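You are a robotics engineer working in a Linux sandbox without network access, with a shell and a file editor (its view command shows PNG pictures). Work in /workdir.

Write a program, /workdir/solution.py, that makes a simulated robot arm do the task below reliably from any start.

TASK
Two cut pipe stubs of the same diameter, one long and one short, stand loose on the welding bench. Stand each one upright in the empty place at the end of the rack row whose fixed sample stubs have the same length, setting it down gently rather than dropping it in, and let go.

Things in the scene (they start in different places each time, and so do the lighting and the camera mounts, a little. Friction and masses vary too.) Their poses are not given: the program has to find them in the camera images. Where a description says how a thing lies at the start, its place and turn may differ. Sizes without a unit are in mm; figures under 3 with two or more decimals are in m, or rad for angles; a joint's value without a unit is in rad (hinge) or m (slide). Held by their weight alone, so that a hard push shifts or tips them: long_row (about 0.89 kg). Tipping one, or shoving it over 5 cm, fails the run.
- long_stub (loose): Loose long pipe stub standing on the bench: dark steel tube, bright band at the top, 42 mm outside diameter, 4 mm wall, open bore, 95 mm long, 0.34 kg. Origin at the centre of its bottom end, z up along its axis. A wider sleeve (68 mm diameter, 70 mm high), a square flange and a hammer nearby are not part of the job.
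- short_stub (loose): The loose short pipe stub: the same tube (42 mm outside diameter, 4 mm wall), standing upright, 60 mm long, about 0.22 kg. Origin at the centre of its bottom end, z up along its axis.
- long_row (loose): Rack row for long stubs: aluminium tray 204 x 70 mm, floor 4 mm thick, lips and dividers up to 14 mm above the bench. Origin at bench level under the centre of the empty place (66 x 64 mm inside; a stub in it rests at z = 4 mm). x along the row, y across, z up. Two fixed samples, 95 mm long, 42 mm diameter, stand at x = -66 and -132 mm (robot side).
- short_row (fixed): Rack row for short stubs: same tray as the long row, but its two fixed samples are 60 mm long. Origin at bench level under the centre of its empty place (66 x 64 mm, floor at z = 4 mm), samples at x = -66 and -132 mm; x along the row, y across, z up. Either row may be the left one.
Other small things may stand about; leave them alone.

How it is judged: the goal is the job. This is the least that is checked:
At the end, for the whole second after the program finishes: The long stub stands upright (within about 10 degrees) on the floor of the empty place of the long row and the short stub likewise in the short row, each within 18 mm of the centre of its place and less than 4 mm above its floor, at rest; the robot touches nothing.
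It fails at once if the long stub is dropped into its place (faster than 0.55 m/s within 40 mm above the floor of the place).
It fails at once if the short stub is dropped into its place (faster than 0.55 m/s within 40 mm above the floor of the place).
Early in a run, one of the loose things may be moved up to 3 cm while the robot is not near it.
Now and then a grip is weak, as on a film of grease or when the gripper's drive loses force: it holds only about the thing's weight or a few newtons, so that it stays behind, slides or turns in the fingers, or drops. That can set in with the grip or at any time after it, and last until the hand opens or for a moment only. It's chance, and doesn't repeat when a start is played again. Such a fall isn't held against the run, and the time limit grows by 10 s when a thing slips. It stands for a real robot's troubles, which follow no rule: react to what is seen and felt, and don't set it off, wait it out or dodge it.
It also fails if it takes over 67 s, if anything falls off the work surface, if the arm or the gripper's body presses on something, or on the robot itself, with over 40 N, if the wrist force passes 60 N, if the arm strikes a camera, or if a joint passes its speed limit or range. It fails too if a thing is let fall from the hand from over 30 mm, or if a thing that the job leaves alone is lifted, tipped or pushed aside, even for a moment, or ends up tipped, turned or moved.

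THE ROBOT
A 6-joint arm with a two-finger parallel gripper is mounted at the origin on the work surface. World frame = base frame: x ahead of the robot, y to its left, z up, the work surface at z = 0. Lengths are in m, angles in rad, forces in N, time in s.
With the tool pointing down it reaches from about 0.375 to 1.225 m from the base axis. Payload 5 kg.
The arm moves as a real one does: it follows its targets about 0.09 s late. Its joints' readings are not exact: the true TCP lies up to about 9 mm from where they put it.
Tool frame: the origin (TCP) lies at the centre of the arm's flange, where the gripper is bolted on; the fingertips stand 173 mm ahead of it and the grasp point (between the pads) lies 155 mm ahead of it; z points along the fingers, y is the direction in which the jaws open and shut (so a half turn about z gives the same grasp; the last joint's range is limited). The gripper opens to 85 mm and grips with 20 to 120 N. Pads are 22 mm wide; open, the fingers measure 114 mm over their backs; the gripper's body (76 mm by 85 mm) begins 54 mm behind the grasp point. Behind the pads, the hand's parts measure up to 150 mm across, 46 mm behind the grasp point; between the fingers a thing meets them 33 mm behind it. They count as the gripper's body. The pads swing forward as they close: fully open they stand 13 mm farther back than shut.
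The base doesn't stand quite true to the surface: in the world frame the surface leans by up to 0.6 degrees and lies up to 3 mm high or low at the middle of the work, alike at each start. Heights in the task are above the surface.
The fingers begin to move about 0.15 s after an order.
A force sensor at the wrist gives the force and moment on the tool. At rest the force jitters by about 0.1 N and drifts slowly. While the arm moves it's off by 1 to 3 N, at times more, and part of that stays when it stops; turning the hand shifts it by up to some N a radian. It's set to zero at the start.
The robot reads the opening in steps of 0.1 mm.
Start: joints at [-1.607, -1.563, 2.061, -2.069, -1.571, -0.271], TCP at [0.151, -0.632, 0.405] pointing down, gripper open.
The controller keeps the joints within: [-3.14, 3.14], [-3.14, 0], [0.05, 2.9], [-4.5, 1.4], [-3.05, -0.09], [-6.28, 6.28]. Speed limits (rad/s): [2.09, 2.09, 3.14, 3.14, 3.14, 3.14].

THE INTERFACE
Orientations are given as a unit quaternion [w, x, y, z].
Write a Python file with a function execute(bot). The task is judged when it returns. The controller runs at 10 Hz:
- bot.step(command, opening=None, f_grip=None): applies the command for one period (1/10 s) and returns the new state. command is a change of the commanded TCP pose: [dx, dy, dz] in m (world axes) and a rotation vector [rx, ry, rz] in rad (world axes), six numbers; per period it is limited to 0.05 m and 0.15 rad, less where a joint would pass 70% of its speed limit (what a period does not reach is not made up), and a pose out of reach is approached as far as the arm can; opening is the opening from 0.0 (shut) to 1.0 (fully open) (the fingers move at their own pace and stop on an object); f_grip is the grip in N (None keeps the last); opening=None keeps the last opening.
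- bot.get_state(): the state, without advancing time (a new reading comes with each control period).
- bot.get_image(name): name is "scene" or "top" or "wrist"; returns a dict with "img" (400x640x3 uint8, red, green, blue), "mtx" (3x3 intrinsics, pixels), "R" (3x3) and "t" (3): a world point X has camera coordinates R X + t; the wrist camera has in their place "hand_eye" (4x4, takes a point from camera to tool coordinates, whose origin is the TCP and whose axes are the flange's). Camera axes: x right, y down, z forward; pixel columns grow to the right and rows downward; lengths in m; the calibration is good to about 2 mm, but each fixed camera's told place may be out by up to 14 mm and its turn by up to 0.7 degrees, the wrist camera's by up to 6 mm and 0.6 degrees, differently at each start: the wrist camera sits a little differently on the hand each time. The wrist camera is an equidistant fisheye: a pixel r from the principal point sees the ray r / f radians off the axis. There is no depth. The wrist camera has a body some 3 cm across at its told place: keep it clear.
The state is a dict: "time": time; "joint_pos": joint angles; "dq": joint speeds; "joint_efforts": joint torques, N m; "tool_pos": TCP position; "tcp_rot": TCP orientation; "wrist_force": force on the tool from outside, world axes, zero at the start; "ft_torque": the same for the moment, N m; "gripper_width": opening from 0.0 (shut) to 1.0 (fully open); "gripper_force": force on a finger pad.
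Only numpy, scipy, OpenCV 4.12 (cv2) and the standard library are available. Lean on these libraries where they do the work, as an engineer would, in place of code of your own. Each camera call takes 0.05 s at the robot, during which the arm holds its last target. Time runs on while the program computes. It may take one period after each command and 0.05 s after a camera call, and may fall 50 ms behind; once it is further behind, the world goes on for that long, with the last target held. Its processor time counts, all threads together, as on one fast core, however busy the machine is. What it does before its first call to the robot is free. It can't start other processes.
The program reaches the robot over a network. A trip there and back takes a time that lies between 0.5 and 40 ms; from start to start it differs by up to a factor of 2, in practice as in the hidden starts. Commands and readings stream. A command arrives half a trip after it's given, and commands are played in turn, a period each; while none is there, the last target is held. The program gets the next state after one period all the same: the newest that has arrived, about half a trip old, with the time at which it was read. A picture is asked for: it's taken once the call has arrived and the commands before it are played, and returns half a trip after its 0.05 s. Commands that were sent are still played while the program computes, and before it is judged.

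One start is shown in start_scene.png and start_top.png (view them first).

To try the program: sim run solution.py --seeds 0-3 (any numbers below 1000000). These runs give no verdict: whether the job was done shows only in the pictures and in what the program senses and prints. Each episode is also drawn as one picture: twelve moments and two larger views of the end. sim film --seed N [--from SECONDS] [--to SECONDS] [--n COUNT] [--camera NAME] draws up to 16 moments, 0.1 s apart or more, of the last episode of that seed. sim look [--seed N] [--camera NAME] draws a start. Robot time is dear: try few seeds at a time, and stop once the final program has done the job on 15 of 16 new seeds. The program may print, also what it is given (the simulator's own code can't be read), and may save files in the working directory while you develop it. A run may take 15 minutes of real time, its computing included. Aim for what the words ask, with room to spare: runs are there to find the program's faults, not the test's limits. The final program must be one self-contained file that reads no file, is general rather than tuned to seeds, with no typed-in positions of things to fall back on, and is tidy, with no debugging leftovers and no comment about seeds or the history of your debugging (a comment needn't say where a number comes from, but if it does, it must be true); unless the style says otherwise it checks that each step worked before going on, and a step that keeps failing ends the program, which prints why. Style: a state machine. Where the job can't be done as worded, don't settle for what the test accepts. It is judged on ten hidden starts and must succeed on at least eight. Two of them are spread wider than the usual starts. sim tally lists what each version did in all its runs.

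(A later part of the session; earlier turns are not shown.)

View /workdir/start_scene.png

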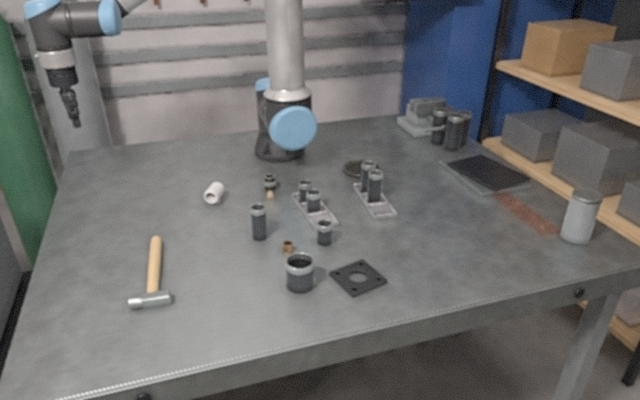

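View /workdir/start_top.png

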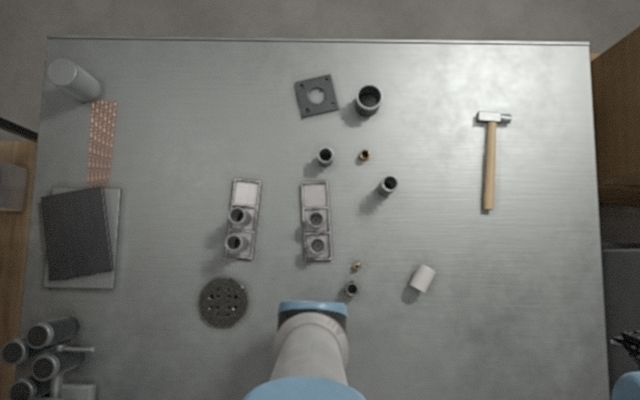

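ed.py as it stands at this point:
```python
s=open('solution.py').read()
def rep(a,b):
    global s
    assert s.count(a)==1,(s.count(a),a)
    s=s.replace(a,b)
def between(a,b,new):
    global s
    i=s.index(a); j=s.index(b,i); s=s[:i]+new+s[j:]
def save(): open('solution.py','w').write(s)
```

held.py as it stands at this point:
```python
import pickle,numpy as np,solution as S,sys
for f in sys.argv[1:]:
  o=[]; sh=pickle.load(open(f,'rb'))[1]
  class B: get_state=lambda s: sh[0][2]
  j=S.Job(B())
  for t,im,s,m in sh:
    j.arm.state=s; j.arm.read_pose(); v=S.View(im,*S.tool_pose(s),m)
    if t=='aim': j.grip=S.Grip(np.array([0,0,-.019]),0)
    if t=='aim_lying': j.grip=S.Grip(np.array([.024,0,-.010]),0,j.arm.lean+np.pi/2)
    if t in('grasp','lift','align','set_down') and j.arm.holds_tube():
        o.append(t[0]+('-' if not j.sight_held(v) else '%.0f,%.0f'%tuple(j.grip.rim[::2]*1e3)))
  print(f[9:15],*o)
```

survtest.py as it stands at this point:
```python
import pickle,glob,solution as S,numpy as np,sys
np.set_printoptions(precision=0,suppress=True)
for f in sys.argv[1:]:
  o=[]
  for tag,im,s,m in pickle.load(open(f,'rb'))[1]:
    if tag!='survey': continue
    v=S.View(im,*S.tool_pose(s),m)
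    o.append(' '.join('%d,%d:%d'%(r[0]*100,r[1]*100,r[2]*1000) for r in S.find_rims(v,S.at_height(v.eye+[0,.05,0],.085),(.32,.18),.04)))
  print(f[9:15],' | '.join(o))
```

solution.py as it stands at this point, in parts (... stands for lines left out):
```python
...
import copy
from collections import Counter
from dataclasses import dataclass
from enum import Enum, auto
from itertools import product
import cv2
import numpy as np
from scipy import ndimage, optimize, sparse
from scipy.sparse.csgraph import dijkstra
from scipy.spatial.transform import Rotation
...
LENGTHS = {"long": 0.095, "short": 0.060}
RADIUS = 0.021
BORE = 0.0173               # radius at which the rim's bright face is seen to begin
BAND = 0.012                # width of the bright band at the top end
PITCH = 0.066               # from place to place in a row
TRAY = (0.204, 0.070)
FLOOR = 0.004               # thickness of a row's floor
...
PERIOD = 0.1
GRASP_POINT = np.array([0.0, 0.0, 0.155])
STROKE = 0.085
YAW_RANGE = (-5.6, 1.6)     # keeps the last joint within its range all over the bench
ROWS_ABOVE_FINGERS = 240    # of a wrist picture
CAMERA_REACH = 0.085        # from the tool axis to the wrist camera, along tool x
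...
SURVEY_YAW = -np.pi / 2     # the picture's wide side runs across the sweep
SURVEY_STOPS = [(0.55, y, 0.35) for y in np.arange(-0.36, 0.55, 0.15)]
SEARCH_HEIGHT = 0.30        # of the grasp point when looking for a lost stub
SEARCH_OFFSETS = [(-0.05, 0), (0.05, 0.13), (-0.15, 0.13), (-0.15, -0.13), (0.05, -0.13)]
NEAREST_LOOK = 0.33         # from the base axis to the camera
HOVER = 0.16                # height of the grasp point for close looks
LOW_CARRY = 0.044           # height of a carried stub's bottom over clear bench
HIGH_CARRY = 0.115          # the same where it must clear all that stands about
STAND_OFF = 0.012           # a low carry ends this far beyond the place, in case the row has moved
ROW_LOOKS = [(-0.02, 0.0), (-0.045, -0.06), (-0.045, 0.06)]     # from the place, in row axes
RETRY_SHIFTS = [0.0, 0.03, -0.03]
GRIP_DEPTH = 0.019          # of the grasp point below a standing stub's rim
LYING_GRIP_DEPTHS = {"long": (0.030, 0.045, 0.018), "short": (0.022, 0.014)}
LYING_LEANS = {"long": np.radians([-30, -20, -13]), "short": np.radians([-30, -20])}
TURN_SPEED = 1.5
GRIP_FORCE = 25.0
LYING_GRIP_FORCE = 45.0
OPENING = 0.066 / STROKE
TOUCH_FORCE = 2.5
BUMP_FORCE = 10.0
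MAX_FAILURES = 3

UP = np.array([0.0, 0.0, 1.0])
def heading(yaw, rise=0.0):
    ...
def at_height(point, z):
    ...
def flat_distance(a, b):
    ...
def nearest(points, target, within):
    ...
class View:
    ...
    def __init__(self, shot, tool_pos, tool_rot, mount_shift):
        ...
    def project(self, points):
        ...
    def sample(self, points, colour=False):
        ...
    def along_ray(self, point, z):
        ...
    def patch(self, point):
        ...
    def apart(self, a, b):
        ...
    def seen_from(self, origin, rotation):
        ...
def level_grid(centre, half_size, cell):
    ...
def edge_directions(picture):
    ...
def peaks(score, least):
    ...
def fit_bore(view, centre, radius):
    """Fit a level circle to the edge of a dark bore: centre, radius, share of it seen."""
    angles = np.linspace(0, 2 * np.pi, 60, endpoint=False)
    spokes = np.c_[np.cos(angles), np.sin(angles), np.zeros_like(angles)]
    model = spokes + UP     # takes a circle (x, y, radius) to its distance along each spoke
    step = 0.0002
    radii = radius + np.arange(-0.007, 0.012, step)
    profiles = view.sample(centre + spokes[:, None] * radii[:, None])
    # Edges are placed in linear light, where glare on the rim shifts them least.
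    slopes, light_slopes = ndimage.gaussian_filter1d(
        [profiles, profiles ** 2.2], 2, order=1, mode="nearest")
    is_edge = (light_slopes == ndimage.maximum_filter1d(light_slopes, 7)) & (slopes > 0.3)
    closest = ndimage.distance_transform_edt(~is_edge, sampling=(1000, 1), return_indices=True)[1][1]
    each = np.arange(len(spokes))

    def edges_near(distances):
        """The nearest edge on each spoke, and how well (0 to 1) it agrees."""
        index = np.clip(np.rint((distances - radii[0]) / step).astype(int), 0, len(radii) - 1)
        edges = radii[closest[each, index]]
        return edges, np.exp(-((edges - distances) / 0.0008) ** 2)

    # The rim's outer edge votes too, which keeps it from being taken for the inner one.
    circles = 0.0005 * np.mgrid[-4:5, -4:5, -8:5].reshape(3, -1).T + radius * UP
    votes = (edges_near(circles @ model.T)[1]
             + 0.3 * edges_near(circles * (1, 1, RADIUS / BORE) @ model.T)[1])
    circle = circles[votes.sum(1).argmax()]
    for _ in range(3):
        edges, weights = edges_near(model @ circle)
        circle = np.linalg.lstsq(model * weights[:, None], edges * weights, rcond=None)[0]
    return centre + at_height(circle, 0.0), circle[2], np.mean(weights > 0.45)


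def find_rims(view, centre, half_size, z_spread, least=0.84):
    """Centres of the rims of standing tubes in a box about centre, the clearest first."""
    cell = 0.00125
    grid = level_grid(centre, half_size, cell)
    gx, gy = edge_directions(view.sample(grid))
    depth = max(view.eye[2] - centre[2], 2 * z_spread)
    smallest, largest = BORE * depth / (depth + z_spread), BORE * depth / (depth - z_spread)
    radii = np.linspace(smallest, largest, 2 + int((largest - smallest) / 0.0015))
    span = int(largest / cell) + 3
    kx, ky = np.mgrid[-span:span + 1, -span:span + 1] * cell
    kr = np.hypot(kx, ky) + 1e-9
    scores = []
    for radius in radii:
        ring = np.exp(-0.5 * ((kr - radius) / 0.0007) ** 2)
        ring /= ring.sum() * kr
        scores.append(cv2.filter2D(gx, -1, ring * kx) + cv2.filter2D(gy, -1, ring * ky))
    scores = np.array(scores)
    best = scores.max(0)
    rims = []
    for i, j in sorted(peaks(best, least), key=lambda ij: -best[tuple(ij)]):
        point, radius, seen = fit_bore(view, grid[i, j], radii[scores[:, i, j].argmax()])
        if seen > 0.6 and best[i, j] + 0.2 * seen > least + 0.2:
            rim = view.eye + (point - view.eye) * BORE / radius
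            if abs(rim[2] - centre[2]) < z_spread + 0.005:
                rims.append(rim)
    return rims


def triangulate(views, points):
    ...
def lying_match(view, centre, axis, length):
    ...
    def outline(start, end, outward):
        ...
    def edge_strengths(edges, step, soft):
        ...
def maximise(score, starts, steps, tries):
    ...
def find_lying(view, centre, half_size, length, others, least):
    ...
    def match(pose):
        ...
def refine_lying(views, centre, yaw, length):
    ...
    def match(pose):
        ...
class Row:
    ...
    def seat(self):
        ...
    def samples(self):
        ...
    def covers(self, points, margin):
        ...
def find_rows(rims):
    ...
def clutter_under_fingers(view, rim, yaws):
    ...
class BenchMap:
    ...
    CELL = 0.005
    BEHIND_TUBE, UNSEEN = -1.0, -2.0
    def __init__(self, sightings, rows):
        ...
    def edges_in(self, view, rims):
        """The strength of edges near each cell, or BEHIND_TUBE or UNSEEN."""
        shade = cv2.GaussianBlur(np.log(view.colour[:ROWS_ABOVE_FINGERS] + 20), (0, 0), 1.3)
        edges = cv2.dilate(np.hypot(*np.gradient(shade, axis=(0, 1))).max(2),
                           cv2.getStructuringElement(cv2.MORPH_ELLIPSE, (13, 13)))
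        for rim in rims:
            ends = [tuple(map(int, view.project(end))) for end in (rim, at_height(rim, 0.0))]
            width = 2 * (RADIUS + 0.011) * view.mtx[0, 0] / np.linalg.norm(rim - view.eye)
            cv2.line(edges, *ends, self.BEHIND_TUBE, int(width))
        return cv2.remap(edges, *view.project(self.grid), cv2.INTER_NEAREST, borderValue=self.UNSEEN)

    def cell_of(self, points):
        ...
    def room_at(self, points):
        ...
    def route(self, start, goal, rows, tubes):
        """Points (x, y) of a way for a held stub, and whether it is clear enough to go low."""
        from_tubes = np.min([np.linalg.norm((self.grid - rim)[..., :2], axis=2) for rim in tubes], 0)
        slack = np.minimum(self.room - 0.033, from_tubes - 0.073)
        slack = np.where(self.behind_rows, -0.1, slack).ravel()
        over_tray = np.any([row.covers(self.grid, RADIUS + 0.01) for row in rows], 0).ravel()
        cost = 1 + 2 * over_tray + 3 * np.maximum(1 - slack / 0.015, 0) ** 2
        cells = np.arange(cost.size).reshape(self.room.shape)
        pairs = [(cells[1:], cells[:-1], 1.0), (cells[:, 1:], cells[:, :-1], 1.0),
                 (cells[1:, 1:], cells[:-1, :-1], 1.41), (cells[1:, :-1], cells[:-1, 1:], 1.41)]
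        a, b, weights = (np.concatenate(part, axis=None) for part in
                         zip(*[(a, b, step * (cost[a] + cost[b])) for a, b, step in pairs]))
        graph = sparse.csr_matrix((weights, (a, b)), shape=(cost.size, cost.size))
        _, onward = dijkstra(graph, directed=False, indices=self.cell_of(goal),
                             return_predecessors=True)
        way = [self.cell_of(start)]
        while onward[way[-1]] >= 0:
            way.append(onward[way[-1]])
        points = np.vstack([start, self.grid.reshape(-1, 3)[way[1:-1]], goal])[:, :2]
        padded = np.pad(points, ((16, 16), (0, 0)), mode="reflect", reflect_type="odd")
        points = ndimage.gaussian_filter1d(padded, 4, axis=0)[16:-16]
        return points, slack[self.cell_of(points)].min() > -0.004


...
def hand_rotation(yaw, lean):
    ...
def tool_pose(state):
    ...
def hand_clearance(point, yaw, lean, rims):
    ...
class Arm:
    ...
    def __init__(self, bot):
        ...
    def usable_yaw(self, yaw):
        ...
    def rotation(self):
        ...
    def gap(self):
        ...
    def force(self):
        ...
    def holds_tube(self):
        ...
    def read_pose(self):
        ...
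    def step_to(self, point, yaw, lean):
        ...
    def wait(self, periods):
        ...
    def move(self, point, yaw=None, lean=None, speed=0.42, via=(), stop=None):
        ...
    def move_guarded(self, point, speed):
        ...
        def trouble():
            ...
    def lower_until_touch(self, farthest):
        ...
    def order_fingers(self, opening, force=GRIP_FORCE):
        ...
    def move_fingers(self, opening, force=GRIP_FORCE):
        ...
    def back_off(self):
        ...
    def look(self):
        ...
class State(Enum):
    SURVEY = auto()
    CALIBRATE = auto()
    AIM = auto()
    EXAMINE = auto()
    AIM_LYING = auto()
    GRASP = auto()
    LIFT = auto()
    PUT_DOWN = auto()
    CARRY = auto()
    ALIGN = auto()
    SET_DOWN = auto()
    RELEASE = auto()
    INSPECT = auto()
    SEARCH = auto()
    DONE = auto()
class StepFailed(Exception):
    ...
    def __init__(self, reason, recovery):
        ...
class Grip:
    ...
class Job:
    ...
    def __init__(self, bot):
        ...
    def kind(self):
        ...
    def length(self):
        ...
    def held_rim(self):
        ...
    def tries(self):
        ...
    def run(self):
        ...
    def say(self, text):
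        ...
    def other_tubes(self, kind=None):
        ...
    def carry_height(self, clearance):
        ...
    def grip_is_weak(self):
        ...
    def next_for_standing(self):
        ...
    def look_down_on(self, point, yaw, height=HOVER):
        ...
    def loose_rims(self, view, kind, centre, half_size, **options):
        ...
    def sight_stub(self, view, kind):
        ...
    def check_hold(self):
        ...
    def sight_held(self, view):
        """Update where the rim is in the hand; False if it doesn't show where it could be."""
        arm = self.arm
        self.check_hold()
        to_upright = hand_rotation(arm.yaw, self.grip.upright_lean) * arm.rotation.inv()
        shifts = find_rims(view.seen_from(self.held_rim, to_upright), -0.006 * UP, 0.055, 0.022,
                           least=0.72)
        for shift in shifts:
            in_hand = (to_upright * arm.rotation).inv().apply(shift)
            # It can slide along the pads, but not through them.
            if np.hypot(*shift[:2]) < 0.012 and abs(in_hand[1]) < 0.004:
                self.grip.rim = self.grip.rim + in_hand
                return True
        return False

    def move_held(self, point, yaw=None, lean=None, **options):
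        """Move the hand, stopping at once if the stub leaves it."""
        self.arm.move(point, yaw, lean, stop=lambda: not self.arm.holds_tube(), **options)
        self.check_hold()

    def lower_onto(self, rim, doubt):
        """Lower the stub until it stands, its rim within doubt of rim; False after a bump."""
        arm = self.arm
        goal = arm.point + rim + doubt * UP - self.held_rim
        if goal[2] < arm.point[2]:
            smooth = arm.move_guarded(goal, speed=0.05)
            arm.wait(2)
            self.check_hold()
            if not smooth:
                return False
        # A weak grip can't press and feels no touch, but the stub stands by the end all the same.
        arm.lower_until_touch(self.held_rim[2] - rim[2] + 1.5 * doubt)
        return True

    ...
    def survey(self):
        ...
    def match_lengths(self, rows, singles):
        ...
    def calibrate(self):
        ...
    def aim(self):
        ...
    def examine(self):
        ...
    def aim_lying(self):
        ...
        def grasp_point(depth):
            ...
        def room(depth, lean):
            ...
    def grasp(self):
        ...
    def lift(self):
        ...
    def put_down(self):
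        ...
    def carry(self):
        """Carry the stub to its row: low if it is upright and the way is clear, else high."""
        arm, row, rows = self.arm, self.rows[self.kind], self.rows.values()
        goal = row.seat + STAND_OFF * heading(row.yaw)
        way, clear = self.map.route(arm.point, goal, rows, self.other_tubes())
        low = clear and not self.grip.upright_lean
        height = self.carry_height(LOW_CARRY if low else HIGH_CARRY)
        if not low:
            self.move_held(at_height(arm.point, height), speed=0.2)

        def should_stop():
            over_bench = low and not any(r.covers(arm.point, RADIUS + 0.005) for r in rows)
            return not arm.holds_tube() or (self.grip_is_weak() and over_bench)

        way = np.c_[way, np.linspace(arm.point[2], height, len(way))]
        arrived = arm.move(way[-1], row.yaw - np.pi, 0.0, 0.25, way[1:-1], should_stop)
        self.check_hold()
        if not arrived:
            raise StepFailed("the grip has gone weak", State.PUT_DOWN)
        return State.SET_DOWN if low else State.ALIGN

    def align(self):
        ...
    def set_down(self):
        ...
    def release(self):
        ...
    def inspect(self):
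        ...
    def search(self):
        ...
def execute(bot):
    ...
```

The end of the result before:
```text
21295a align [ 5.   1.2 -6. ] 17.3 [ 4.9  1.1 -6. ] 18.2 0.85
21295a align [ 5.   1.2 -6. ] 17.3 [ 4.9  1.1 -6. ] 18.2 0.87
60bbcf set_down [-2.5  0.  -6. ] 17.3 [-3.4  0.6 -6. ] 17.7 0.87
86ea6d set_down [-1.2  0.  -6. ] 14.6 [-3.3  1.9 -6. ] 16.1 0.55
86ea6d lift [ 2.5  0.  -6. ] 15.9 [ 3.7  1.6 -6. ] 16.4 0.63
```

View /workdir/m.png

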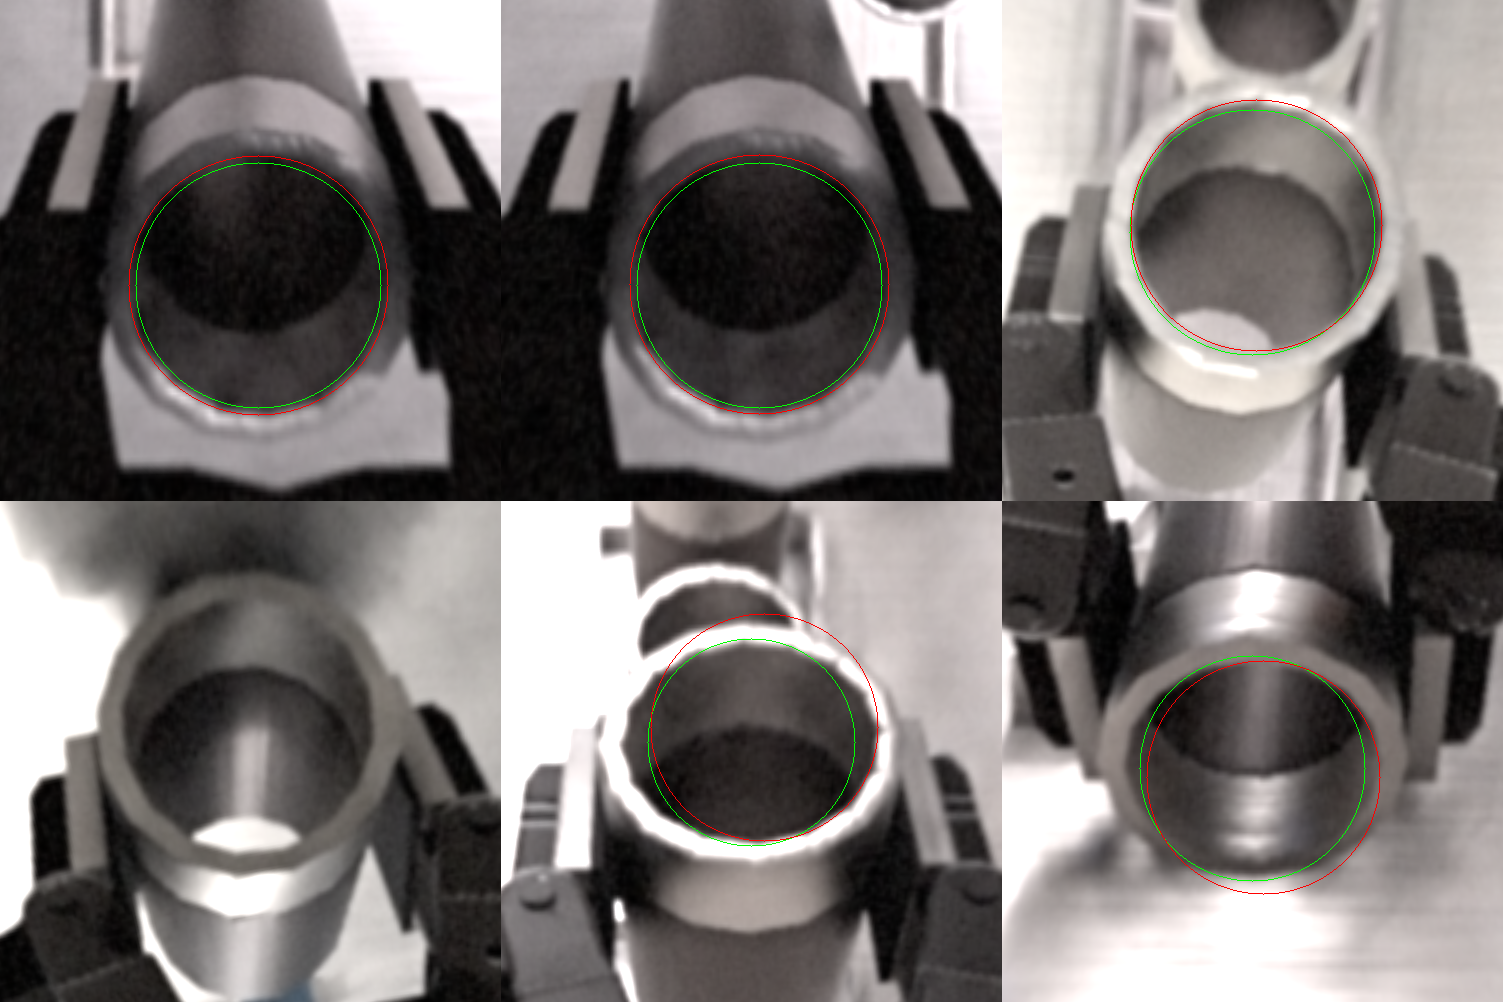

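```bash
cd /workdir; python3 - <<'E'
from ed import *
between("        shifts = find_rims(view.seen_from","    def move_held",'''        local = view.seen_from(self.held_rim, to_upright)
        # A faint rim is believed near its last place; one that has slid far must show clearly.
        for sunk, spread, least in ((0.0, 0.005, 0.72), (0.014, 0.016, 0.82)):
            for shift in find_rims(local, -sunk * UP, 0.05, spread, least):
                if np.hypot(*shift[:2]) < 0.006:
                    self.grip.rim = self.grip.rim + (to_upright * arm.rotation).inv().apply(shift)
                    return True
        return False

''')
rep("2 + int((largest - smallest) / 0.0015)","3 + int((largest - smallest) / 0.0015)")
rep("TURN_SPEED = 1.5\n","CARRY_SPEED = 0.2           # m/s\nTURN_SPEED = 1.5            # rad/s\n")
rep("0.0, 0.25, way[1:-1]","0.0, CARRY_SPEED, way[1:-1]")
rep("RETRY_SHIFTS = [0.0, 0.03, -0.03]","RETRY_SHIFTS = [0.0, 0.03, -0.03]       # of the camera, from try to try")
save()
E
python3 held.py data/run_*; python3 survtest.py data/run_{21295a,ee1734,57bb1b,60bbcf,a32351,331523,4b6694}.pkl; awk 'length>100{print FILENAME": "FNR}' solution.py; sed -n '/^# -* motion/,$p' solution.py
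```

```text
09ec08 g0,-17 l0,-17 l0,-17 a0,-17 s0,-17 g1,-18 l1,-18 l1,-18 a1,-18 s1,-18
0aa40d g0,-18 l0,-18 l0,-18 a-1,-17 s-0,-18 g-1,-16 l-1,-16 l-1,-16 a-1,-16 s-1,-16
21295a l0,-16 l0,-17 l0,-17 l-1,-16 l-1,-16 l-1,-16 s-1,-16 a-2,-16 a-2,-16 s-1,-16 l-0,-17 l-0,-17 l-0,-17 s-2,-15
214537 g1,-19 l1,-19 l0,-19 a0,-19 s1,-19 g2,-20 l3,-20 l2,-20 a0,-18 s1,-19
24695b g-1,-14 l-1,-14 l-2,-14 a-1,-14 s1,-17 g0,-18 l-0,-17 l0,-17 g20,-10 l20,-10 l20,-10 a19,-10 s22,-15
2495ef g2,-19 l2,-19 l2,-20 a2,-19 a2,-19 a2,-19
280f71 g2,-19 l2,-19 l2,-19 a0,-17 s0,-17 g2,-18 l2,-18 l2,-18 a1,-16 s1,-16
2ef838 l-1,-16 l-0,-16 l-1,-16 a-1,-15 s-1,-15 l1,-17 l1,-17 l1,-17 l- l-
331523 g4,-19 g32,-11 l32,-11 l32,-11 a31,-11 s33,-15 g4,-21 l4,-21 l3,-20 a1,-18 s1,-19
348b49 l1,-18 l2,-18 l1,-18 l1,-7 l1,-17 l1,-18 l1,-18 a1,-19 s1,-18 l2,-17 l1,-16 l2,-16 a0,-16 s0,-16
477871 l1,-19 l1,-20 l1,-20 s1,-19 l0,-18 l1,-18 l1,-18 s0,-18
4b6694 g3,-18 l3,-19 l3,-19 a1,-16 s1,-16 g3,-19 l3,-19 l4,-19 g- l20,-11 l20,-10 a- s21,-13
57bb1b l3,-19 l5,-20 l3,-19 s-0,-16 l-1,-16 l-1,-16 l-1,-16
5c543c g0,-18 l2,-7 g0,-18 l1,-18 l0,-18 a0,-18 s1,-19 g1,-19 l1,-19 l1,-19 a-0,-18 s0,-18
60bbcf l1,-19 l1,-19 l1,-19 s0,-18 l1,-18 l1,-18 l1,-18 l- l- l26,-15 a24,-12 s19,-7
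68252d l1,-19 l1,-19 l1,-19
73bb74 l-0,-19 l-0,-19 l-0,-19 s-0,-18 l0,-17 l0,-17 l0,-17 s1,-17
86ea6d l2,-19 l-0,-7 l2,-19 l2,-19 l1,-19 a0,-18 s0,-18 l2,-19 l2,-19 l2,-19 l- l- l- l24,-12 l- a- s-
9d677a g2,-20 l2,-20 l2,-21 g28,-14 l29,-14 l28,-14 a29,-15 a29,-15 s28,-13 g2,-19 l2,-19 l2,-19 a2,-19 s2,-19
a32351 l3,-19 l3,-19 l3,-19 a2,-17 s1,-17 l2,-19 l2,-19 l2,-19 s1,-18
a72aca g0,-20 g1,-20
b22bca g2,-4 l2,-3 l2,-3
cbe4b8
cdab91
d3ccd2
e04fd9 g-0,-17 l-0,-17 l-1,-16 a1,-18 s1,-18 g4,-20 l4,-21 l5,-21 a1,-18 s1,-18
eaa82a l-1,-15 l-1,-15 l-1,-15 a-0,-16 s1,-18 l1,-16 l0,-4 l5,-22 l5,-22 l5,-22 a5,-22
ee1734 l2,-18 l2,-18 l2,-18 a- s- l1,-19 l2,-19 l1,-19 l26,-12 l26,-13 l26,-13 a26,-12 s26,-13
f2d03d l1,-17 l1,-17 l1,-18 s2,-18 l1,-18 l1,-18 l1,-18 s1,-18
21295a 38,-33:54 | 64,-18:98 38,-33:57 | 52,3:58 45,4:56 64,-18:97 | 52,3:62 45,4:58 54,21:93 47,21:91 | 54,21:99 47,21:97
ee1734 64,-27:60 | 64,-27:64 41,-8:90 | 59,4:98 53,4:96 42,-8:93 | 59,3:100 53,4:99 58,22:58 52,21:56 | 58,21:63 52,21:61
57bb1b 62,-23:97 | 59,-23:99 49,-11:61 | 37,-1:99 49,-11:64 43,0:101 | 37,-1:102 43,0:101 46,19:57 | 46,19:63 40,20:66
60bbcf 50,-39:59 | 53,-22:92 | 53,-22:96 | 49,11:57 42,12:56 | 51,31:93 44,31:92 49,11:58 42,12:58 | 51,31:97 44,31:95
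a32351 45,-36:103 | 45,-36:105 57,-12:65 | 57,-13:68 |  | 39,24:102 45,23:103 | 39,24:102 45,23:104 45,42:64 38,42:63
331523 54,-37:59 | 54,-37:62 | 57,-3:94 | 47,17:54 40,18:55 57,-3:96 | 42,31:88 36,32:88 40,17:59 47,17:61
4b6694 53,-36:102 | 50,-13:62 | 50,-13:62 |  | 53,22:102 47,23:98 52,37:62 46,37:58
solution.py: 163
solution.py: 401
solution.py: 412
solution.py: 753
solution.py: 1016
# ------------------------------------------------------------------------- motion

def hand_rotation(yaw, lean):
    """Fingers down and the camera towards yaw; a positive lean raises the camera's side."""
    return Rotation.from_euler("ZYX", [yaw, -lean, np.pi])


def tool_pose(state):
    return np.asarray(state["tool_pos"]), Rotation.from_quat(np.roll(state["tcp_rot"], -1))


def hand_clearance(point, yaw, lean, rims):
    """The least gap between the open hand, taken as a few spheres, and standing tubes."""
    spheres = np.array([(0, y * side, z, r) for side in (-1, 1) for y, z, r in
                        [(0.038, 0.003, 0.014), (0.045, -0.02, 0.018), (0.055, -0.05, 0.022)]]
                       + [(0, 0, -0.09, 0.05), (CAMERA_REACH, 0, -0.124, 0.028)])
    centres = point + hand_rotation(yaw, lean).apply(spheres[:, :3])
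    gaps = [np.inf]
    for rim in rims:
        beside = np.maximum(flat_distance(centres.T, rim) - RADIUS, 0)
        above = np.maximum(centres[:, 2] - rim[2], 0)
        gaps.extend(np.hypot(beside, above) - spheres[:, 3])
    return min(gaps)


class Arm:
    """Moves the hand, whose pose is the grasp point with a yaw and a lean."""

    def __init__(self, bot):
        self.bot = bot
        self.state = bot.get_state()
        self.mount_shift = np.zeros(3)
        self.yaw = 0.0
        self.read_pose()

    def usable_yaw(self, yaw):
        """The same direction, reached by the shortest turn that the last joint's range allows."""
        turned = yaw % (2 * np.pi) - 2 * np.pi * np.arange(3)
        allowed = turned[(turned > YAW_RANGE[0]) & (turned < YAW_RANGE[1])]
        return allowed[np.abs(allowed - self.yaw).argmin()]

    @property
    def rotation(self):
        return hand_rotation(self.yaw, self.lean)

    @property
    def gap(self):
        return self.state["gripper_width"] * STROKE

    @property
    def force(self):
        return np.asarray(self.state["wrist_force"])

    def holds_tube(self):
        return abs(self.gap - 2 * RADIUS) < 0.006

    def read_pose(self):
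        position, rotation = tool_pose(self.state)
        yaw, pitch, _ = rotation.as_euler("ZYX")
        self.point = position + rotation.apply(GRASP_POINT)
        self.yaw, self.lean = self.usable_yaw(yaw), -pitch
        self.target = position, rotation

    def step_to(self, point, yaw, lean):
        self.point, self.yaw, self.lean = point, yaw, lean
        rotation = self.rotation
        position = point - rotation.apply(GRASP_POINT)
        command = np.r_[position - self.target[0], (rotation * self.target[1].inv()).as_rotvec()]
        self.target = position, rotation
        self.state = self.bot.step(command)

    def wait(self, periods):
        for _ in range(periods):
            self.state = self.bot.step(np.zeros(6))

    def move(self, point, yaw=None, lean=None, speed=0.42, via=(), stop=None):
        """Move smoothly through the points via to a pose; False if stop() cut it short."""
        points = np.vstack([self.point, *via, point])
        along = np.r_[0, np.cumsum(np.linalg.norm(np.diff(points, axis=0), axis=1))]
        angles = np.array([self.yaw, self.lean])
        turn = np.array([self.yaw if yaw is None else self.usable_yaw(yaw),
                         self.lean if lean is None else lean]) - angles
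        duration = max((along[-1] + GRASP_POINT[2] * abs(turn[1])) / speed,
                       np.linalg.norm(turn) / TURN_SPEED, PERIOD)
        cruise = int(np.ceil(duration / PERIOD))
        shares = np.convolve(np.ones(cruise), np.ones(min(cruise + 1, 4)))
        for done in np.cumsum(shares) / shares.sum():
            position = [np.interp(done * along[-1], along, values) for values in points.T]
            self.step_to(np.array(position), *(angles + done * turn))
            if stop is not None and stop():
                return False
        return True

    def move_guarded(self, point, speed):
        """Move, but spring back on a bump or if a held tube is lost; False if so."""
        start, rest, held = self.point, self.force, self.holds_tube()

        def trouble():
            return np.linalg.norm(self.force - rest) > BUMP_FORCE or held > self.holds_tube()

        if self.move(point, speed=speed, stop=trouble):
            return True
        self.step_to(self.point + np.clip(start - self.point, -0.012, 0.012), self.yaw, self.lean)
        self.move(start)
        return False

    def lower_until_touch(self, farthest):
        """Creep down until the wrist feels support; False if it feels none."""
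        rest = self.force[2]
        for _ in range(int(farthest / 0.001)):
            self.step_to(self.point - 0.001 * UP, self.yaw, self.lean)
            if self.force[2] - rest > TOUCH_FORCE:
                self.step_to(self.point + 0.001 * UP, self.yaw, self.lean)
                return True
        return False

    def order_fingers(self, opening, force=GRIP_FORCE):
        self.state = self.bot.step(np.zeros(6), opening=opening, f_grip=force)

    def move_fingers(self, opening, force=GRIP_FORCE):
        """Order an opening and wait until the fingers have stopped."""
        self.order_fingers(opening, force)
        self.wait(2)
        for _ in range(15):
            before = self.gap
            self.wait(1)
            if abs(self.gap - before) < 0.0003:
                break

    def back_off(self):
        """Draw the hand back along its fingers, then up to where it can move freely."""
        if self.point[2] < HOVER:
            if abs(self.lean) > 0.1:
                self.move(self.point - self.rotation.apply(0.04 * UP), speed=0.15)
            self.move(at_height(self.point, HOVER), speed=0.2)

    def look(self):
        """Come to rest and take a wrist picture."""
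        self.wait(2)
        shot = self.bot.get_image("wrist")
        self.state = self.bot.get_state()
        self.read_pose()
        return View(shot, *tool_pose(self.state), self.mount_shift)


# ------------------------------------------------------------------ state machine

class State(Enum):
    SURVEY = auto()
    CALIBRATE = auto()
    AIM = auto()
    EXAMINE = auto()
    AIM_LYING = auto()
    GRASP = auto()
    LIFT = auto()
    PUT_DOWN = auto()
    CARRY = auto()
    ALIGN = auto()
    SET_DOWN = auto()
    RELEASE = auto()
    INSPECT = auto()
    SEARCH = auto()
    DONE = auto()


class StepFailed(Exception):
    """A step's check failed; recovery is the state that deals with it."""

    def __init__(self, reason, recovery):
        super().__init__(reason)
        self.recovery = recovery


@dataclass
class Grip:
    """How the stub sits in the hand."""
    rim: np.ndarray             # from the grasp point, in tool axes
    rest_height: float          # of the rim before the stub was lifted
    upright_lean: float = 0.0   # the hand's lean at which the stub is upright
    force: float = GRIP_FORCE
    aligned: bool = False       # whether the row was measured afresh with this grip


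class Job:
    """One method for each state: it does its step, checks it and returns the next state."""

    def __init__(self, bot):
        self.arm = Arm(bot)
        self.todo = list(LENGTHS)
        self.state = State.SURVEY
        self.failures = Counter()
        self.rows = {}          # by kind
        self.stubs = {}         # by kind: where the rim was last seen
        self.bench = 0.0        # the bench's height as the camera sees it
        self.map = None
        self.grip = None
        self.mistaken = []      # spots where something only looked like a lying stub
        self.lying = None       # centre and yaw of the stub, if it was found on its side
        self.lying_views = []   # the close pictures of it

    @property
    def kind(self):
        return self.todo[0]

    @property
    def length(self):
        return LENGTHS[self.kind]

    @property
    def held_rim(self):
        return self.arm.point + self.arm.rotation.apply(self.grip.rim)

    @property
    def tries(self):
        """How often the present state has failed with the present stub."""
        return self.failures[self.state, self.kind]

    def run(self):
        while self.state is not State.DONE:
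            try:
                self.state = getattr(self, self.state.name.lower())()
            except StepFailed as failure:
                self.say(f"{self.state.name} failed: {failure}")
                self.failures[self.state, self.kind] += 1
                if self.tries >= MAX_FAILURES:
                    self.say(f"giving up, {self.state.name} failed {MAX_FAILURES} times")
                    return
                self.state = failure.recovery
        print("Both stubs stand in their places.")

    def say(self, text):
        print(f"{self.arm.state['time']:5.1f} s, {self.kind} stub: {text}")

    # Helpers shared by the states.

    def other_tubes(self, kind=None):
        """The rims of all known standing tubes but one stub, by default the one being worked on."""
        return ([rim for row in self.rows.values() for rim in row.samples]
                + [rim for other, rim in self.stubs.items() if other != (kind or self.kind)])

    def carry_height(self, clearance):
        """The grasp point's height at which the held stub's bottom clears the bench by so much."""
        return self.bench + clearance + self.length - GRIP_DEPTH

    def grip_is_weak(self):
        return self.arm.state["gripper_force"] < self.grip.force / 2

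    def next_for_standing(self):
        """A standing stub is checked if it is in its place, and fetched if not."""
        in_place = flat_distance(self.stubs[self.kind], self.rows[self.kind].seat) < 0.02
        return State.INSPECT if in_place else State.AIM

    def look_down_on(self, point, yaw, height=HOVER):
        """Take a picture from straight above point; on a new try, from a little to one side."""
        aside = RETRY_SHIFTS[self.tries] * heading(yaw + np.pi / 2)
        self.arm.move(at_height(point, height) + aside - CAMERA_REACH * heading(yaw), yaw, 0.0)
        return self.arm.look()

    def loose_rims(self, view, kind, centre, half_size, **options):
        """Rims of about a stub's height near centre that belong to no other known tube."""
        middle = at_height(centre, self.bench + LENGTHS[kind] + FLOOR / 2)
        return [rim for rim in find_rims(view, middle, half_size, 0.015, **options)
                if nearest(self.other_tubes(kind), rim, 0.03) is None]

    def sight_stub(self, view, kind):
        """Update a standing stub's rim from a close picture; None if it isn't there."""
        rim = nearest(self.loose_rims(view, kind, self.stubs[kind], 0.08), self.stubs[kind], 0.05)
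        if rim is not None:
            self.stubs[kind] = rim
        return rim

    def check_hold(self):
        self.stubs[self.kind] = self.held_rim
        if not self.arm.holds_tube():
            raise StepFailed("it slipped out of the hand", State.SEARCH)

    def sight_held(self, view):
        """Update where the rim is in the hand; False if it doesn't show where it could be."""
        arm = self.arm
        self.check_hold()
        to_upright = hand_rotation(arm.yaw, self.grip.upright_lean) * arm.rotation.inv()
        local = view.seen_from(self.held_rim, to_upright)
        # A faint rim is believed near its last place; one that has slid far must show clearly.
        for sunk, spread, least in ((0.0, 0.005, 0.72), (0.014, 0.016, 0.82)):
            for shift in find_rims(local, -sunk * UP, 0.05, spread, least):
                if np.hypot(*shift[:2]) < 0.006:
                    self.grip.rim = self.grip.rim + (to_upright * arm.rotation).inv().apply(shift)
                    return True
        return False

    def move_held(self, point, yaw=None, lean=None, **options):
        """Move the hand, stopping at once if the stub leaves it."""
        self.arm.move(point, yaw, lean, stop=lambda: not self.arm.holds_tube(), **options)
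        self.check_hold()

    def lower_onto(self, rim, doubt):
        """Lower the stub until it stands, its rim within doubt of rim; False after a bump."""
< truncated lines 339-356 >
...or stop in SURVEY_STOPS:
            self.arm.move(stop + RETRY_SHIFTS[self.tries] * np.array([-2, -2, 0]), SURVEY_YAW, 0.0)
            view = self.arm.look()
            middle = at_height(view.eye - 0.05 * heading(SURVEY_YAW), 0.085)
            rims = find_rims(view, middle, (0.32, 0.18), 0.04, least=0.88)
            # A later picture of a thing is taken from more nearly overhead and replaces the earlier.
            for row in find_rows(rims):
                rows = [r for r in rows if flat_distance(r.sample, row.sample) > 0.05] + [row]
            singles = [rim for rim in singles if nearest(rims, rim, 0.045) is None] + rims
            samples = [rim for row in rows for rim in row.samples]
            singles = [rim for rim in singles if nearest(samples, rim, 0.045) is None]
            sightings.append((view, rims))
            seen_from_above = all(row.sample[1] < view.eye[1] + 0.13 for row in rows)
            if len(rows) == 2 and seen_from_above and self.match_lengths(rows, singles):
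                tubes, start = samples + list(self.stubs.values()), self.stubs[self.kind]
                self.map = BenchMap([(view, rims + tubes) for view, rims in sightings], rows)
                # The far row comes first, unless the long stub is in the way of gripping the short.
                if flat_distance(*self.stubs.values()) > 0.11:
                    self.todo.sort(key=lambda kind: -flat_distance(self.rows[kind].seat, start))
                return State.CALIBRATE
        raise StepFailed(f"saw {len(rows)} rows and {len(singles)} loose stubs", State.SURVEY)

    def match_lengths(self, rows, singles):
        """Tell long from short; False unless there is a row and a stub of either length."""
        self.rows = dict(zip(LENGTHS, sorted(rows, key=lambda row: -row.sample[2])))
        floors = [row.sample[2] - LENGTHS[kind] for kind, row in self.rows.items()]
        self.bench = np.mean(floors) - FLOOR
        self.stubs = {}
        for kind, length in LENGTHS.items():
            errors = [abs(rim[2] - self.bench - length) for rim in singles]
            if min(errors, default=np.inf) < 0.016:
                self.stubs[kind] = singles[np.argmin(errors)]
        return len(self.stubs) == 2 and np.ptp(floors) < 0.018

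    def calibrate(self):
        """Find how the camera sits on the hand from how a rim seems to shift in a quarter turn."""
        # The stub that must wait is used, so its place is known well when the other passes by.
        kind, rims, axes = self.todo[-1], [], []
        for yaw in (SURVEY_YAW, SURVEY_YAW - np.pi / 2):
            # Aim short, so that it is still in the picture if it has been moved.
            view = self.look_down_on(self.stubs[kind] + 0.02 * heading(yaw), yaw)
            rims.append(self.sight_stub(view, kind))
            if rims[-1] is None:
                raise StepFailed(f"the {kind} stub isn't where it was seen", State.SURVEY)
            axes.append(self.arm.rotation.as_matrix()[:2, :2])
        shift = np.linalg.solve(axes[0] - axes[1], (rims[1] - rims[0])[:2])
        if np.linalg.norm(shift) > 0.012:
            raise StepFailed("the two pictures disagree", State.CALIBRATE)
        self.arm.mount_shift[:2] += shift
        self.bench = np.mean(rims, axis=0)[2] - LENGTHS[kind]
        return State.AIM

    def aim(self):
        """Bring the open fingers round the standing stub, at the yaw that leaves most room."""
        arm = self.arm
        view = self.look_down_on(self.stubs[self.kind] + 0.005 * heading(arm.yaw), arm.yaw)
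        last, rim = self.stubs[self.kind], self.sight_stub(view, self.kind)
        if rim is None:
            raise StepFailed("it isn't standing where it was seen", State.SEARCH)
        if flat_distance(rim, last) > 0.015:
            return State.AIM    # it has been moved: look again from straight above
        point = rim - GRIP_DEPTH * UP
        turns = np.radians(np.arange(-180, 180, 10))
        yaws = self.rows[self.kind].yaw - np.pi + turns
        gaps = np.array([hand_clearance(point, yaw, 0.0, self.other_tubes()) for yaw in yaws])
        best = np.argmin(clutter_under_fingers(view, rim, yaws) + 0.02 * np.abs(turns)
                         + 30 * np.maximum(0.015 - gaps, 0))
        if gaps[best] < 0:
            raise StepFailed("there is no room for the hand", State.SEARCH)
        arm.order_fingers(OPENING)
        arm.move(at_height(rim, HOVER - 0.01), yaws[best])
        if not arm.move_guarded(point, speed=0.12):
            raise StepFailed("the hand bumped into something", State.SEARCH)
        self.grip = Grip(arm.rotation.inv().apply(rim - point), rim[2])
        return State.GRASP

    def examine(self):
        """Confirm and measure the lying stub from close overhead."""
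        centre, yaw = self.lying
        view = self.look_down_on(centre + 0.03 * heading(yaw), yaw)
        self.lying = find_lying(view, centre, 0.09, self.length, self.other_tubes(), least=0.75)
        if self.lying is None:
            self.mistaken.append(centre)
            raise StepFailed("it isn't lying where it seemed to", State.SEARCH)
        self.lying_views = [view]
        return State.AIM_LYING

    def aim_lying(self):
        """Bring the fingers round the lying stub, the hand leaning towards its top end."""
        arm, tubes = self.arm, self.other_tubes()
        centre, yaw = self.lying

        def grasp_point(depth):
            return centre + (self.length / 2 - depth) * heading(yaw)

        def room(depth, lean):
            """The least gap round the hand, counted up to what is ample."""
            point, finger = grasp_point(depth), 0.037 * heading(yaw + np.pi / 2)
            return min(hand_clearance(point - 0.008 * UP, yaw, lean, tubes), 0.008,
                       self.map.room_at([point + finger, point - finger]).min() - 0.004)

        depth, lean = max(product(LYING_GRIP_DEPTHS[self.kind], LYING_LEANS[self.kind]),
                          key=lambda choice: room(*choice))
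        arm.order_fingers(OPENING)
        arm.move(grasp_point(depth) + 0.09 * UP, yaw, lean)
        self.lying_views.append(arm.look())
        middle, towards, rise = refine_lying(self.lying_views, centre, yaw, self.length)
        if np.cos(towards - yaw) < 0:
            self.lying = centre - BAND * heading(yaw), towards
            arm.move(at_height(centre, HOVER), lean=0.0)
            arm.move(arm.point, towards)
            raise StepFailed("the band is at the other end", State.AIM_LYING)
        if room(depth, lean) < 0:
            raise StepFailed("there is no room for the hand", State.SEARCH)
        axis = heading(towards, rise)
        rim = middle + self.length / 2 * axis
        arm.move(at_height(rim - depth * axis, arm.point[2]), yaw + np.sin(towards - yaw))
        if not arm.move_guarded(rim - depth * axis + 0.010 * UP, speed=0.1):
            raise StepFailed("the hand bumped into something", State.SEARCH)
        # Feel for the bench, then leave the pads room to swing forward as they close.
        arm.wait(2)
        arm.lower_until_touch(0.024)
        arm.move(arm.point + 0.008 * UP)
        self.grip = Grip(arm.rotation.inv().apply(rim - arm.point), rim[2],
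                         lean + np.pi / 2 - rise, LYING_GRIP_FORCE)
        return State.GRASP

    def grasp(self):
        """Close the fingers and check their gap and their force."""
        arm = self.arm
        arm.move_fingers(0.0, self.grip.force)
        if not arm.holds_tube():
            raise StepFailed(f"the fingers closed to {arm.gap * 1000:.0f} mm", State.SEARCH)
        if self.grip_is_weak():
            arm.move_fingers(OPENING)
            raise StepFailed("the fingers don't press", State.GRASP)
        return State.LIFT

    def lift(self):
        """Lift a little and then further, each time checking that the stub came along."""
        arm, view = self.arm, self.arm.look()
        self.sight_held(view)
        self.grip.rest_height = self.held_rim[2]
        start, gripped, patch = arm.point, self.grip.rim, view.patch(self.held_rim)
        for height in (0.012, LOW_CARRY):
            self.move_held(start + height * UP, speed=0.12)
            view = arm.look()
            expected = arm.point + arm.rotation.apply(gripped)
            likeness = cv2.matchTemplate(view.patch(expected), patch, cv2.TM_CCOEFF_NORMED).item()
            if self.sight_held(view):
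                slid = likeness < 0.85 and view.apart(self.held_rim, expected) > 0.0025
            else:
                slid = likeness < 0.55
            if slid or self.grip_is_weak():
                raise StepFailed("the grip doesn't hold", State.PUT_DOWN)
        return State.CARRY

    def put_down(self):
        """Set a poorly held stub down on the spot, to grip it afresh."""
        arm = self.arm
        self.sight_held(arm.look())
        if not self.lower_onto(at_height(self.held_rim, self.grip.rest_height), doubt=0.004):
            arm.lower_until_touch(LOW_CARRY)
        arm.move_fingers(OPENING)
        arm.back_off()
        return State.SEARCH if self.grip.upright_lean else State.AIM

    def carry(self):
        """Carry the stub to its row: low if it is upright and the way is clear, else high."""
        arm, row, rows = self.arm, self.rows[self.kind], self.rows.values()
        goal = row.seat + STAND_OFF * heading(row.yaw)
        way, clear = self.map.route(arm.point, goal, rows, self.other_tubes())
        low = clear and not self.grip.upright_lean
        height = self.carry_height(LOW_CARRY if low else HIGH_CARRY)
        if not low:
            self.move_held(at_height(arm.point, height), speed=0.2)

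        def should_stop():
            over_bench = low and not any(r.covers(arm.point, RADIUS + 0.005) for r in rows)
            return not arm.holds_tube() or (self.grip_is_weak() and over_bench)

        way = np.c_[way, np.linspace(arm.point[2], height, len(way))]
        arrived = arm.move(way[-1], row.yaw - np.pi, 0.0, CARRY_SPEED, way[1:-1], should_stop)
        self.check_hold()
        if not arrived:
            raise StepFailed("the grip has gone weak", State.PUT_DOWN)
        return State.SET_DOWN if low else State.ALIGN

    def align(self):
        """Measure the row afresh from above, then bring the stub upright to just over its place."""
        arm, row, height = self.arm, self.rows[self.kind], self.carry_height(HIGH_CARRY)
        if arm.point[2] < height - 0.005:
            self.move_held(at_height(arm.point, height), speed=0.2)
        along, across = ROW_LOOKS[self.tries]
        spot = row.seat + along * heading(row.yaw) + across * heading(row.yaw + np.pi / 2)
        self.move_held(at_height(spot, height), lean=0.0, speed=0.2)
        view = arm.look()
        self.sight_held(view)
        rims = find_rims(view, np.mean(row.samples, axis=0), 0.11, 0.015)
        rows = [r for r in find_rows(rims) if flat_distance(r.sample, row.sample) < 0.06]
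        if not rows:
            raise StepFailed("the row's two samples aren't in view", State.ALIGN)
        row = self.rows[self.kind] = rows[0]
        yaw, lean = row.yaw - np.pi, self.grip.upright_lean
        entry = row.seat + (LOW_CARRY - FLOOR) * UP - hand_rotation(yaw, lean).apply(self.grip.rim)
        self.move_held(at_height(entry, height), yaw, lean)
        self.move_held(entry, speed=0.16)
        self.grip.aligned = True
        return State.SET_DOWN

    def set_down(self):
        """Correct by a last picture of the stub and the sample, then lower it until it stands."""
        row = self.rows[self.kind]
        view = self.arm.look()
        self.sight_held(view)
        rims = find_rims(view, row.sample, 0.05, 0.012, least=0.76)
        sample = nearest(rims, row.sample, 0.014)
        if sample is not None:
            row.sample = sample
        elif not self.grip.aligned:
            raise StepFailed("the row isn't where it was seen", State.ALIGN)
        if not self.grip.aligned:
            self.move_held(self.arm.point + at_height(row.seat - self.held_rim, 0.0), speed=0.1)
        if not self.lower_onto(row.seat, doubt=0.008):
            raise StepFailed("it bumped into something", State.ALIGN)
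        return State.RELEASE

    def release(self):
        arm = self.arm
        arm.move_fingers(OPENING)
        if arm.gap < 2 * RADIUS + 0.012:
            raise StepFailed("the fingers didn't open", State.RELEASE)
        arm.back_off()
        return State.INSPECT

    def inspect(self):
        """Check that the stub's rim is over the place and level with the sample's."""
        row = self.rows[self.kind]
        yaw, views, found = row.yaw - np.pi, [], []
        for side in (0.0, 0.07):
            views.append(self.look_down_on(row.sample + side * heading(yaw + np.pi / 2), yaw))
            rims = find_rims(views[-1], (row.seat + row.sample) / 2, 0.09, 0.015, least=0.78)
            found.append([nearest(rims, spot, 0.03) for spot in (row.seat, row.sample)])
            if any(rim is None for rim in found[-1]):
                raise StepFailed("it isn't standing next to the samples", State.SEARCH)
        rim, row.sample = (triangulate(views, points) for points in zip(*found))
        self.stubs[self.kind] = rim
        aside, above = flat_distance(rim, row.seat), rim[2] - row.sample[2]
        report = f"{aside * 1000:.1f} mm off the place's centre, rim {above * 1000:+.1f} mm"
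        if aside > 0.014 or abs(above) > 0.0035:
            raise StepFailed(report, State.AIM)
        self.say(f"placed, {report}")
        self.todo.pop(0)
        return self.next_for_standing() if self.todo else State.DONE

    def search(self):
        """Look for a lost stub, standing or lying, first where it was last and then all round."""
        arm, last = self.arm, self.stubs[self.kind]
        # A fall may have disturbed the other stub too, so that one is checked again.
        self.todo[1:] = [kind for kind in LENGTHS if kind != self.kind]
        arm.move_fingers(OPENING)
        arm.back_off()
        arm.order_fingers(1.0)
        for offset in SEARCH_OFFSETS:
            spot = at_height(last, 0.0) + at_height(offset, 0.0)
            spot *= max(1.0, NEAREST_LOOK / np.linalg.norm(spot))
            view = self.look_down_on(spot, -np.pi, SEARCH_HEIGHT)
            middle, half_size = spot + (0.06, 0.0, self.bench + RADIUS), (0.18, 0.24)
            rim = nearest(self.loose_rims(view, self.kind, middle, half_size, least=0.87), last, np.inf)
            if rim is not None:
                self.stubs[self.kind] = rim
                return self.next_for_standing()
            self.lying = find_lying(view, middle, half_size, self.length,
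                                    self.other_tubes() + self.mistaken, least=0.68)
            if self.lying is not None:
                self.stubs[self.kind] = self.lying[0]
                return State.EXAMINE
        raise StepFailed("it is nowhere to be seen", State.SEARCH)


def execute(bot):
    Job(bot).run()
```

```bash
cd /workdir; python3 - <<'E'
from ed import *
between("        # A faint rim is believed","                if np.hypot(*shift",'''        # Search down the stub's axis, step by step: that is the way it slides.
        for sunk in (0.0, 0.008, 0.016, 0.024):
            for shift in find_rims(local, -sunk * UP, 0.05, 0.005, least=0.72):
''')
rep('''        self.sight_held(view)
        rims = find_rims(view, row.sample, 0.05''','''        doubt = 0.008 if self.sight_held(view) else 0.025
        rims = find_rims(view, row.sample, 0.05''')
rep("row.seat, doubt=0.008)","row.seat, doubt)")
rep('''        self.sight_held(arm.look())
        if not self.lower_onto(at_height(self.held_rim, self.grip.rest_height), doubt=0.004):''','''        doubt = 0.004 if self.sight_held(arm.look()) else 0.025
        if not self.lower_onto(at_height(self.held_rim, self.grip.rest_height), doubt):''')
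rep("+ 1.5 * doubt)","+ min(1.5 * doubt, 0.012))")
rep('''    closest = ndimage.distance_transform_edt(~is_edge, sampling=(1000, 1), return_indices=True)[1][1]
''','''    # The wide sampling between spokes keeps the closest edge on the same spoke.
    _, (_, closest) = ndimage.distance_transform_edt(~is_edge, (1000, 1), return_indices=True)
''')
rep("# A later picture of a thing is taken from more nearly overhead and replaces the earlier.","# Things may be moved meanwhile, so a later sighting replaces an earlier one.")
rep('''            rim = nearest(self.loose_rims(view, self.kind, middle, half_size, least=0.87), last, np.inf)
            if rim is not None:
                self.stubs[self.kind] = rim
''','''            rims = self.loose_rims(view, self.kind, middle, half_size, least=0.87)
            if rims:
                self.stubs[self.kind] = rims[0]
''')
rep("        return cv2.remap(edges, *view.project(self.grid), cv2.INTER_NEAREST, borderValue=self.UNSEEN)","        return cv2.remap(edges, *view.project(self.grid), cv2.INTER_NEAREST,\n                         borderValue=self.UNSEEN)")
rep("np.min([np.linalg.norm((self.grid - rim)[..., :2], axis=2) for rim in tubes], 0)","np.min([flat_distance(self.grid.T, rim).T for rim in tubes], axis=0)")
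rep('''        """Creep down until the wrist feels support; False if it feels none."""''','''        """Creep down until the wrist feels support."""''')
rep('''self.yaw, self.lean)
                return True
        return False

    def order''','''self.yaw, self.lean)
                break

    def order''')
rep('''    def release(self):
''','''    def release(self):
        """Let go and draw the hand away."""
''')
rep("            # Aim short, so that it is still in the picture if it has been moved.\n","            # Keep it away from the picture's edge, in case it has been moved.\n")
save()
E
python3 held.py data/run_{ee1734,21295a,60bbcf,86ea6d,4b6694,eaa82a,5c543c}.pkl; awk 'length>100{print FNR}' solution.py; python3 -m pyflakes solution.py
python3 - <<'E'
import pickle,glob,solution as S,numpy as np
o=[]
for f in glob.glob('data/run_*'):
  R=[]
  for tag,im,s,m in pickle.load(open(f,'rb'))[1]:
    if tag not in('survey','set_down'): continue
    v=S.View(im,*S.tool_pose(s),m)
    if tag=='survey': R=S.find_rows(S.find_rims(v,S.at_height(v.eye+[0,.05,0],.085),(.32,.18),.04,.88))+R
    else:
      for q in S.find_rims(v,S.at_height(v.eye,.1),.06,.015)[:1]:
        o+= [round(float(S.flat_distance(r.sample,q))*1e3) for r in R if S.flat_distance(r.sample,q)<.05][:1]
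print('long row, survey vs close (mm):',o)
E
cat solution.py harness_tail.py > dev.py; sim run dev.py --seeds 28-29;  (cat solution.py harness_tail.py hook_drop.py; echo "KINDS=['short'];TAGS=['carry']") > dev.py; sim run dev.py --seeds 27
```

```text
ee1734 l2,-18 l2,-18 l2,-18 a-1,-10 s-1,-10 l1,-19 l2,-19 l1,-19 l26,-12 l26,-13 l26,-13 a26,-12 s26,-13
21295a l0,-16 l0,-17 l0,-17 l-1,-16 l-1,-16 l-1,-16 s-1,-16 a-2,-16 a-2,-16 s-1,-16 l-0,-17 l-0,-17 l-0,-17 s-2,-15
60bbcf l1,-19 l1,-19 l1,-19 s0,-18 l1,-18 l1,-18 l1,-18 l- l- l26,-15 a24,-12 s19,-7
86ea6d l2,-19 l-0,-7 l2,-19 l2,-19 l1,-19 a0,-18 s0,-18 l2,-19 l2,-19 l2,-19 l- l21,-4 l- l24,-12 l- a- s-
4b6694 g3,-18 l3,-19 l3,-19 a1,-16 s1,-16 g3,-19 l3,-19 l4,-19 g- l20,-11 l20,-10 a- s21,-13
eaa82a l-1,-15 l-1,-15 l-1,-15 a-0,-16 s1,-18 l1,-16 l5,-9 l5,-22 l5,-22 l5,-22 a5,-22
5c543c g0,-18 l2,-6 g0,-18 l1,-18 l0,-18 a0,-18 s1,-19 g1,-19 l1,-19 l1,-19 a-0,-18 s0,-18
long row, survey vs close (mm): [6, 8, 8, 6, 5, 2, 2, 5, 4, 6, 2, 2, 5, 3, 2, 3, 7, 5, 4]
seed 28: ran (35.86 s, 0.48 s of it while the program computed)
  peaks (forces smoothed over 0.04 s; joint_speed as a share of its limit): {'wrist_N': 15.06, 'joint_speed': 0.44}
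  printed:
     23.0 s, short stub: placed, 0.9 mm off the place's centre, rim +0.3 mm
     34.5 s, long stub: placed, 0.4 mm off the place's centre, rim +0.8 mm
    Both stubs stand in their places.
    survey@5.9 {'long': ([ 686.1, -126.3,   94.2]), 'short': ([ 486.4, -238.5,   55.8])}{'long': (([587.6,  30.1,  97.4]), -9), 'short': (([542.8, 174.8,  60.5]), 7)} | calibrate@9.3 [-3.4  1.1  0. ] | aim@12.5  | grasp@13.0  | lift@14.6 [  0.7  -0.1 -17.4] | carry@17.4  | set_down@20.5 [ -1.2   0.1 -14.4] | release@21.9  | inspect@23.0  | aim@26.1  | grasp@26.6  | lift@28.2 [  1.2  -0.4 -17.4] | carry@29.3  | set_down@32.2 [ -0.1  -0.  -15.2] | release@33.4  | inspect@34.5 
    data/run_7c3283.pkl
seed 29: ran (41.35 s, 0.43 s of it while the program computed)
  peaks (forces smoothed over 0.04 s; joint_speed as a share of its limit): {'wrist_N': 14.91, 'joint_speed': 0.5}
  printed:
     25.1 s, short stub: placed, 0.0 mm off the place's centre, rim +0.9 mm
     40.0 s, long stub: placed, 2.5 mm off the place's centre, rim +0.8 mm
    Both stubs stand in their places.
    survey@6.9 {'long': ([ 571.4, -376. ,  101.7]), 'short': ([590.2,  -6.7,  65.7])}{'long': (([562.4, 188.7, 105.3]), -4), 'short': (([542.7, 350.4,  69.1]), -2)} | calibrate@11.0 [ 2.4 -1.4  0. ] | aim@14.8  | grasp@15.3  | lift@16.9 [  0.3   0.8 -16.7] | carry@19.4  | set_down@22.6 [ -0.6   1.  -15.5] | release@24.0  | inspect@25.1  | aim@29.3  | grasp@29.8  | lift@31.4 [  0.3   1.  -16.3] | carry@34.6  | set_down@37.7 [ -1.1   1.2 -14.1] | release@38.9  | inspect@40.0 
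    data/run_46e8c2.pkl
seed 28 drawn, picture: /workdir/pics/film_36_28.png
seed 29 drawn, picture: /workdir/pics/film_36_29.png
2 run
seed 27: ran (57.39 s, 1.01 s of it while the program computed)
  peaks (forces smoothed over 0.04 s; joint_speed as a share of its limit): {'wrist_N': 26.8, 'joint_speed': 0.52}
  printed:
     24.5 s, long stub: placed, 0.7 mm off the place's centre, rim +1.1 mm
    TEST DROP short carry 12
     31.7 s, short stub: CARRY failed: the grip has gone weak
     32.0 s, short stub: PUT_DOWN failed: it slipped out of the hand
     54.1 s, short stub: placed, 1.0 mm off the place's centre, rim +0.5 mm
     56.1 s, long stub: placed, 0.7 mm off the place's centre, rim +1.4 mm
    Both stubs stand in their places.
    survey@6.9 {'long': ([ 535.6, -222.2,   96.5]), 'short': ([ 505.7, -395.4,   59.6])}{'long': (([516.5, 312.4,  97.3]), -3), 'short': (([495.7, 114.6,  58.8]), -5)} | calibrate@11.1 [-0.9 -5.4  0. ] | aim@12.2  | aim@14.1  | grasp@14.6  | lift@16.2 [  1.   -0.7 -18.6] | carry@19.5  | set_down@22.1 [  0.4  -0.6 -17.8] | release@23.3  | inspect@24.5  | aim@28.3  | grasp@28.8  | lift@30.4 [  0.8  -0.5 -17.9] | carry@31.7  | put_down@32.0  | search@34.1  | examine@35.3  | aim_lying@40.2 [20.1 -0.  -9.2] | grasp@40.7  | lift@42.3 [20.1 -0.  -9.2] | carry@45.5  | align@48.0  | set_down@50.3 [18.6 -0.2 -6.1] | release@52.2  | inspect@54.1  | inspect@56.1 
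    data/run_16cae3.pkl
seed 27 drawn, picture: /workdir/pics/film_37_27.png
1 run
```

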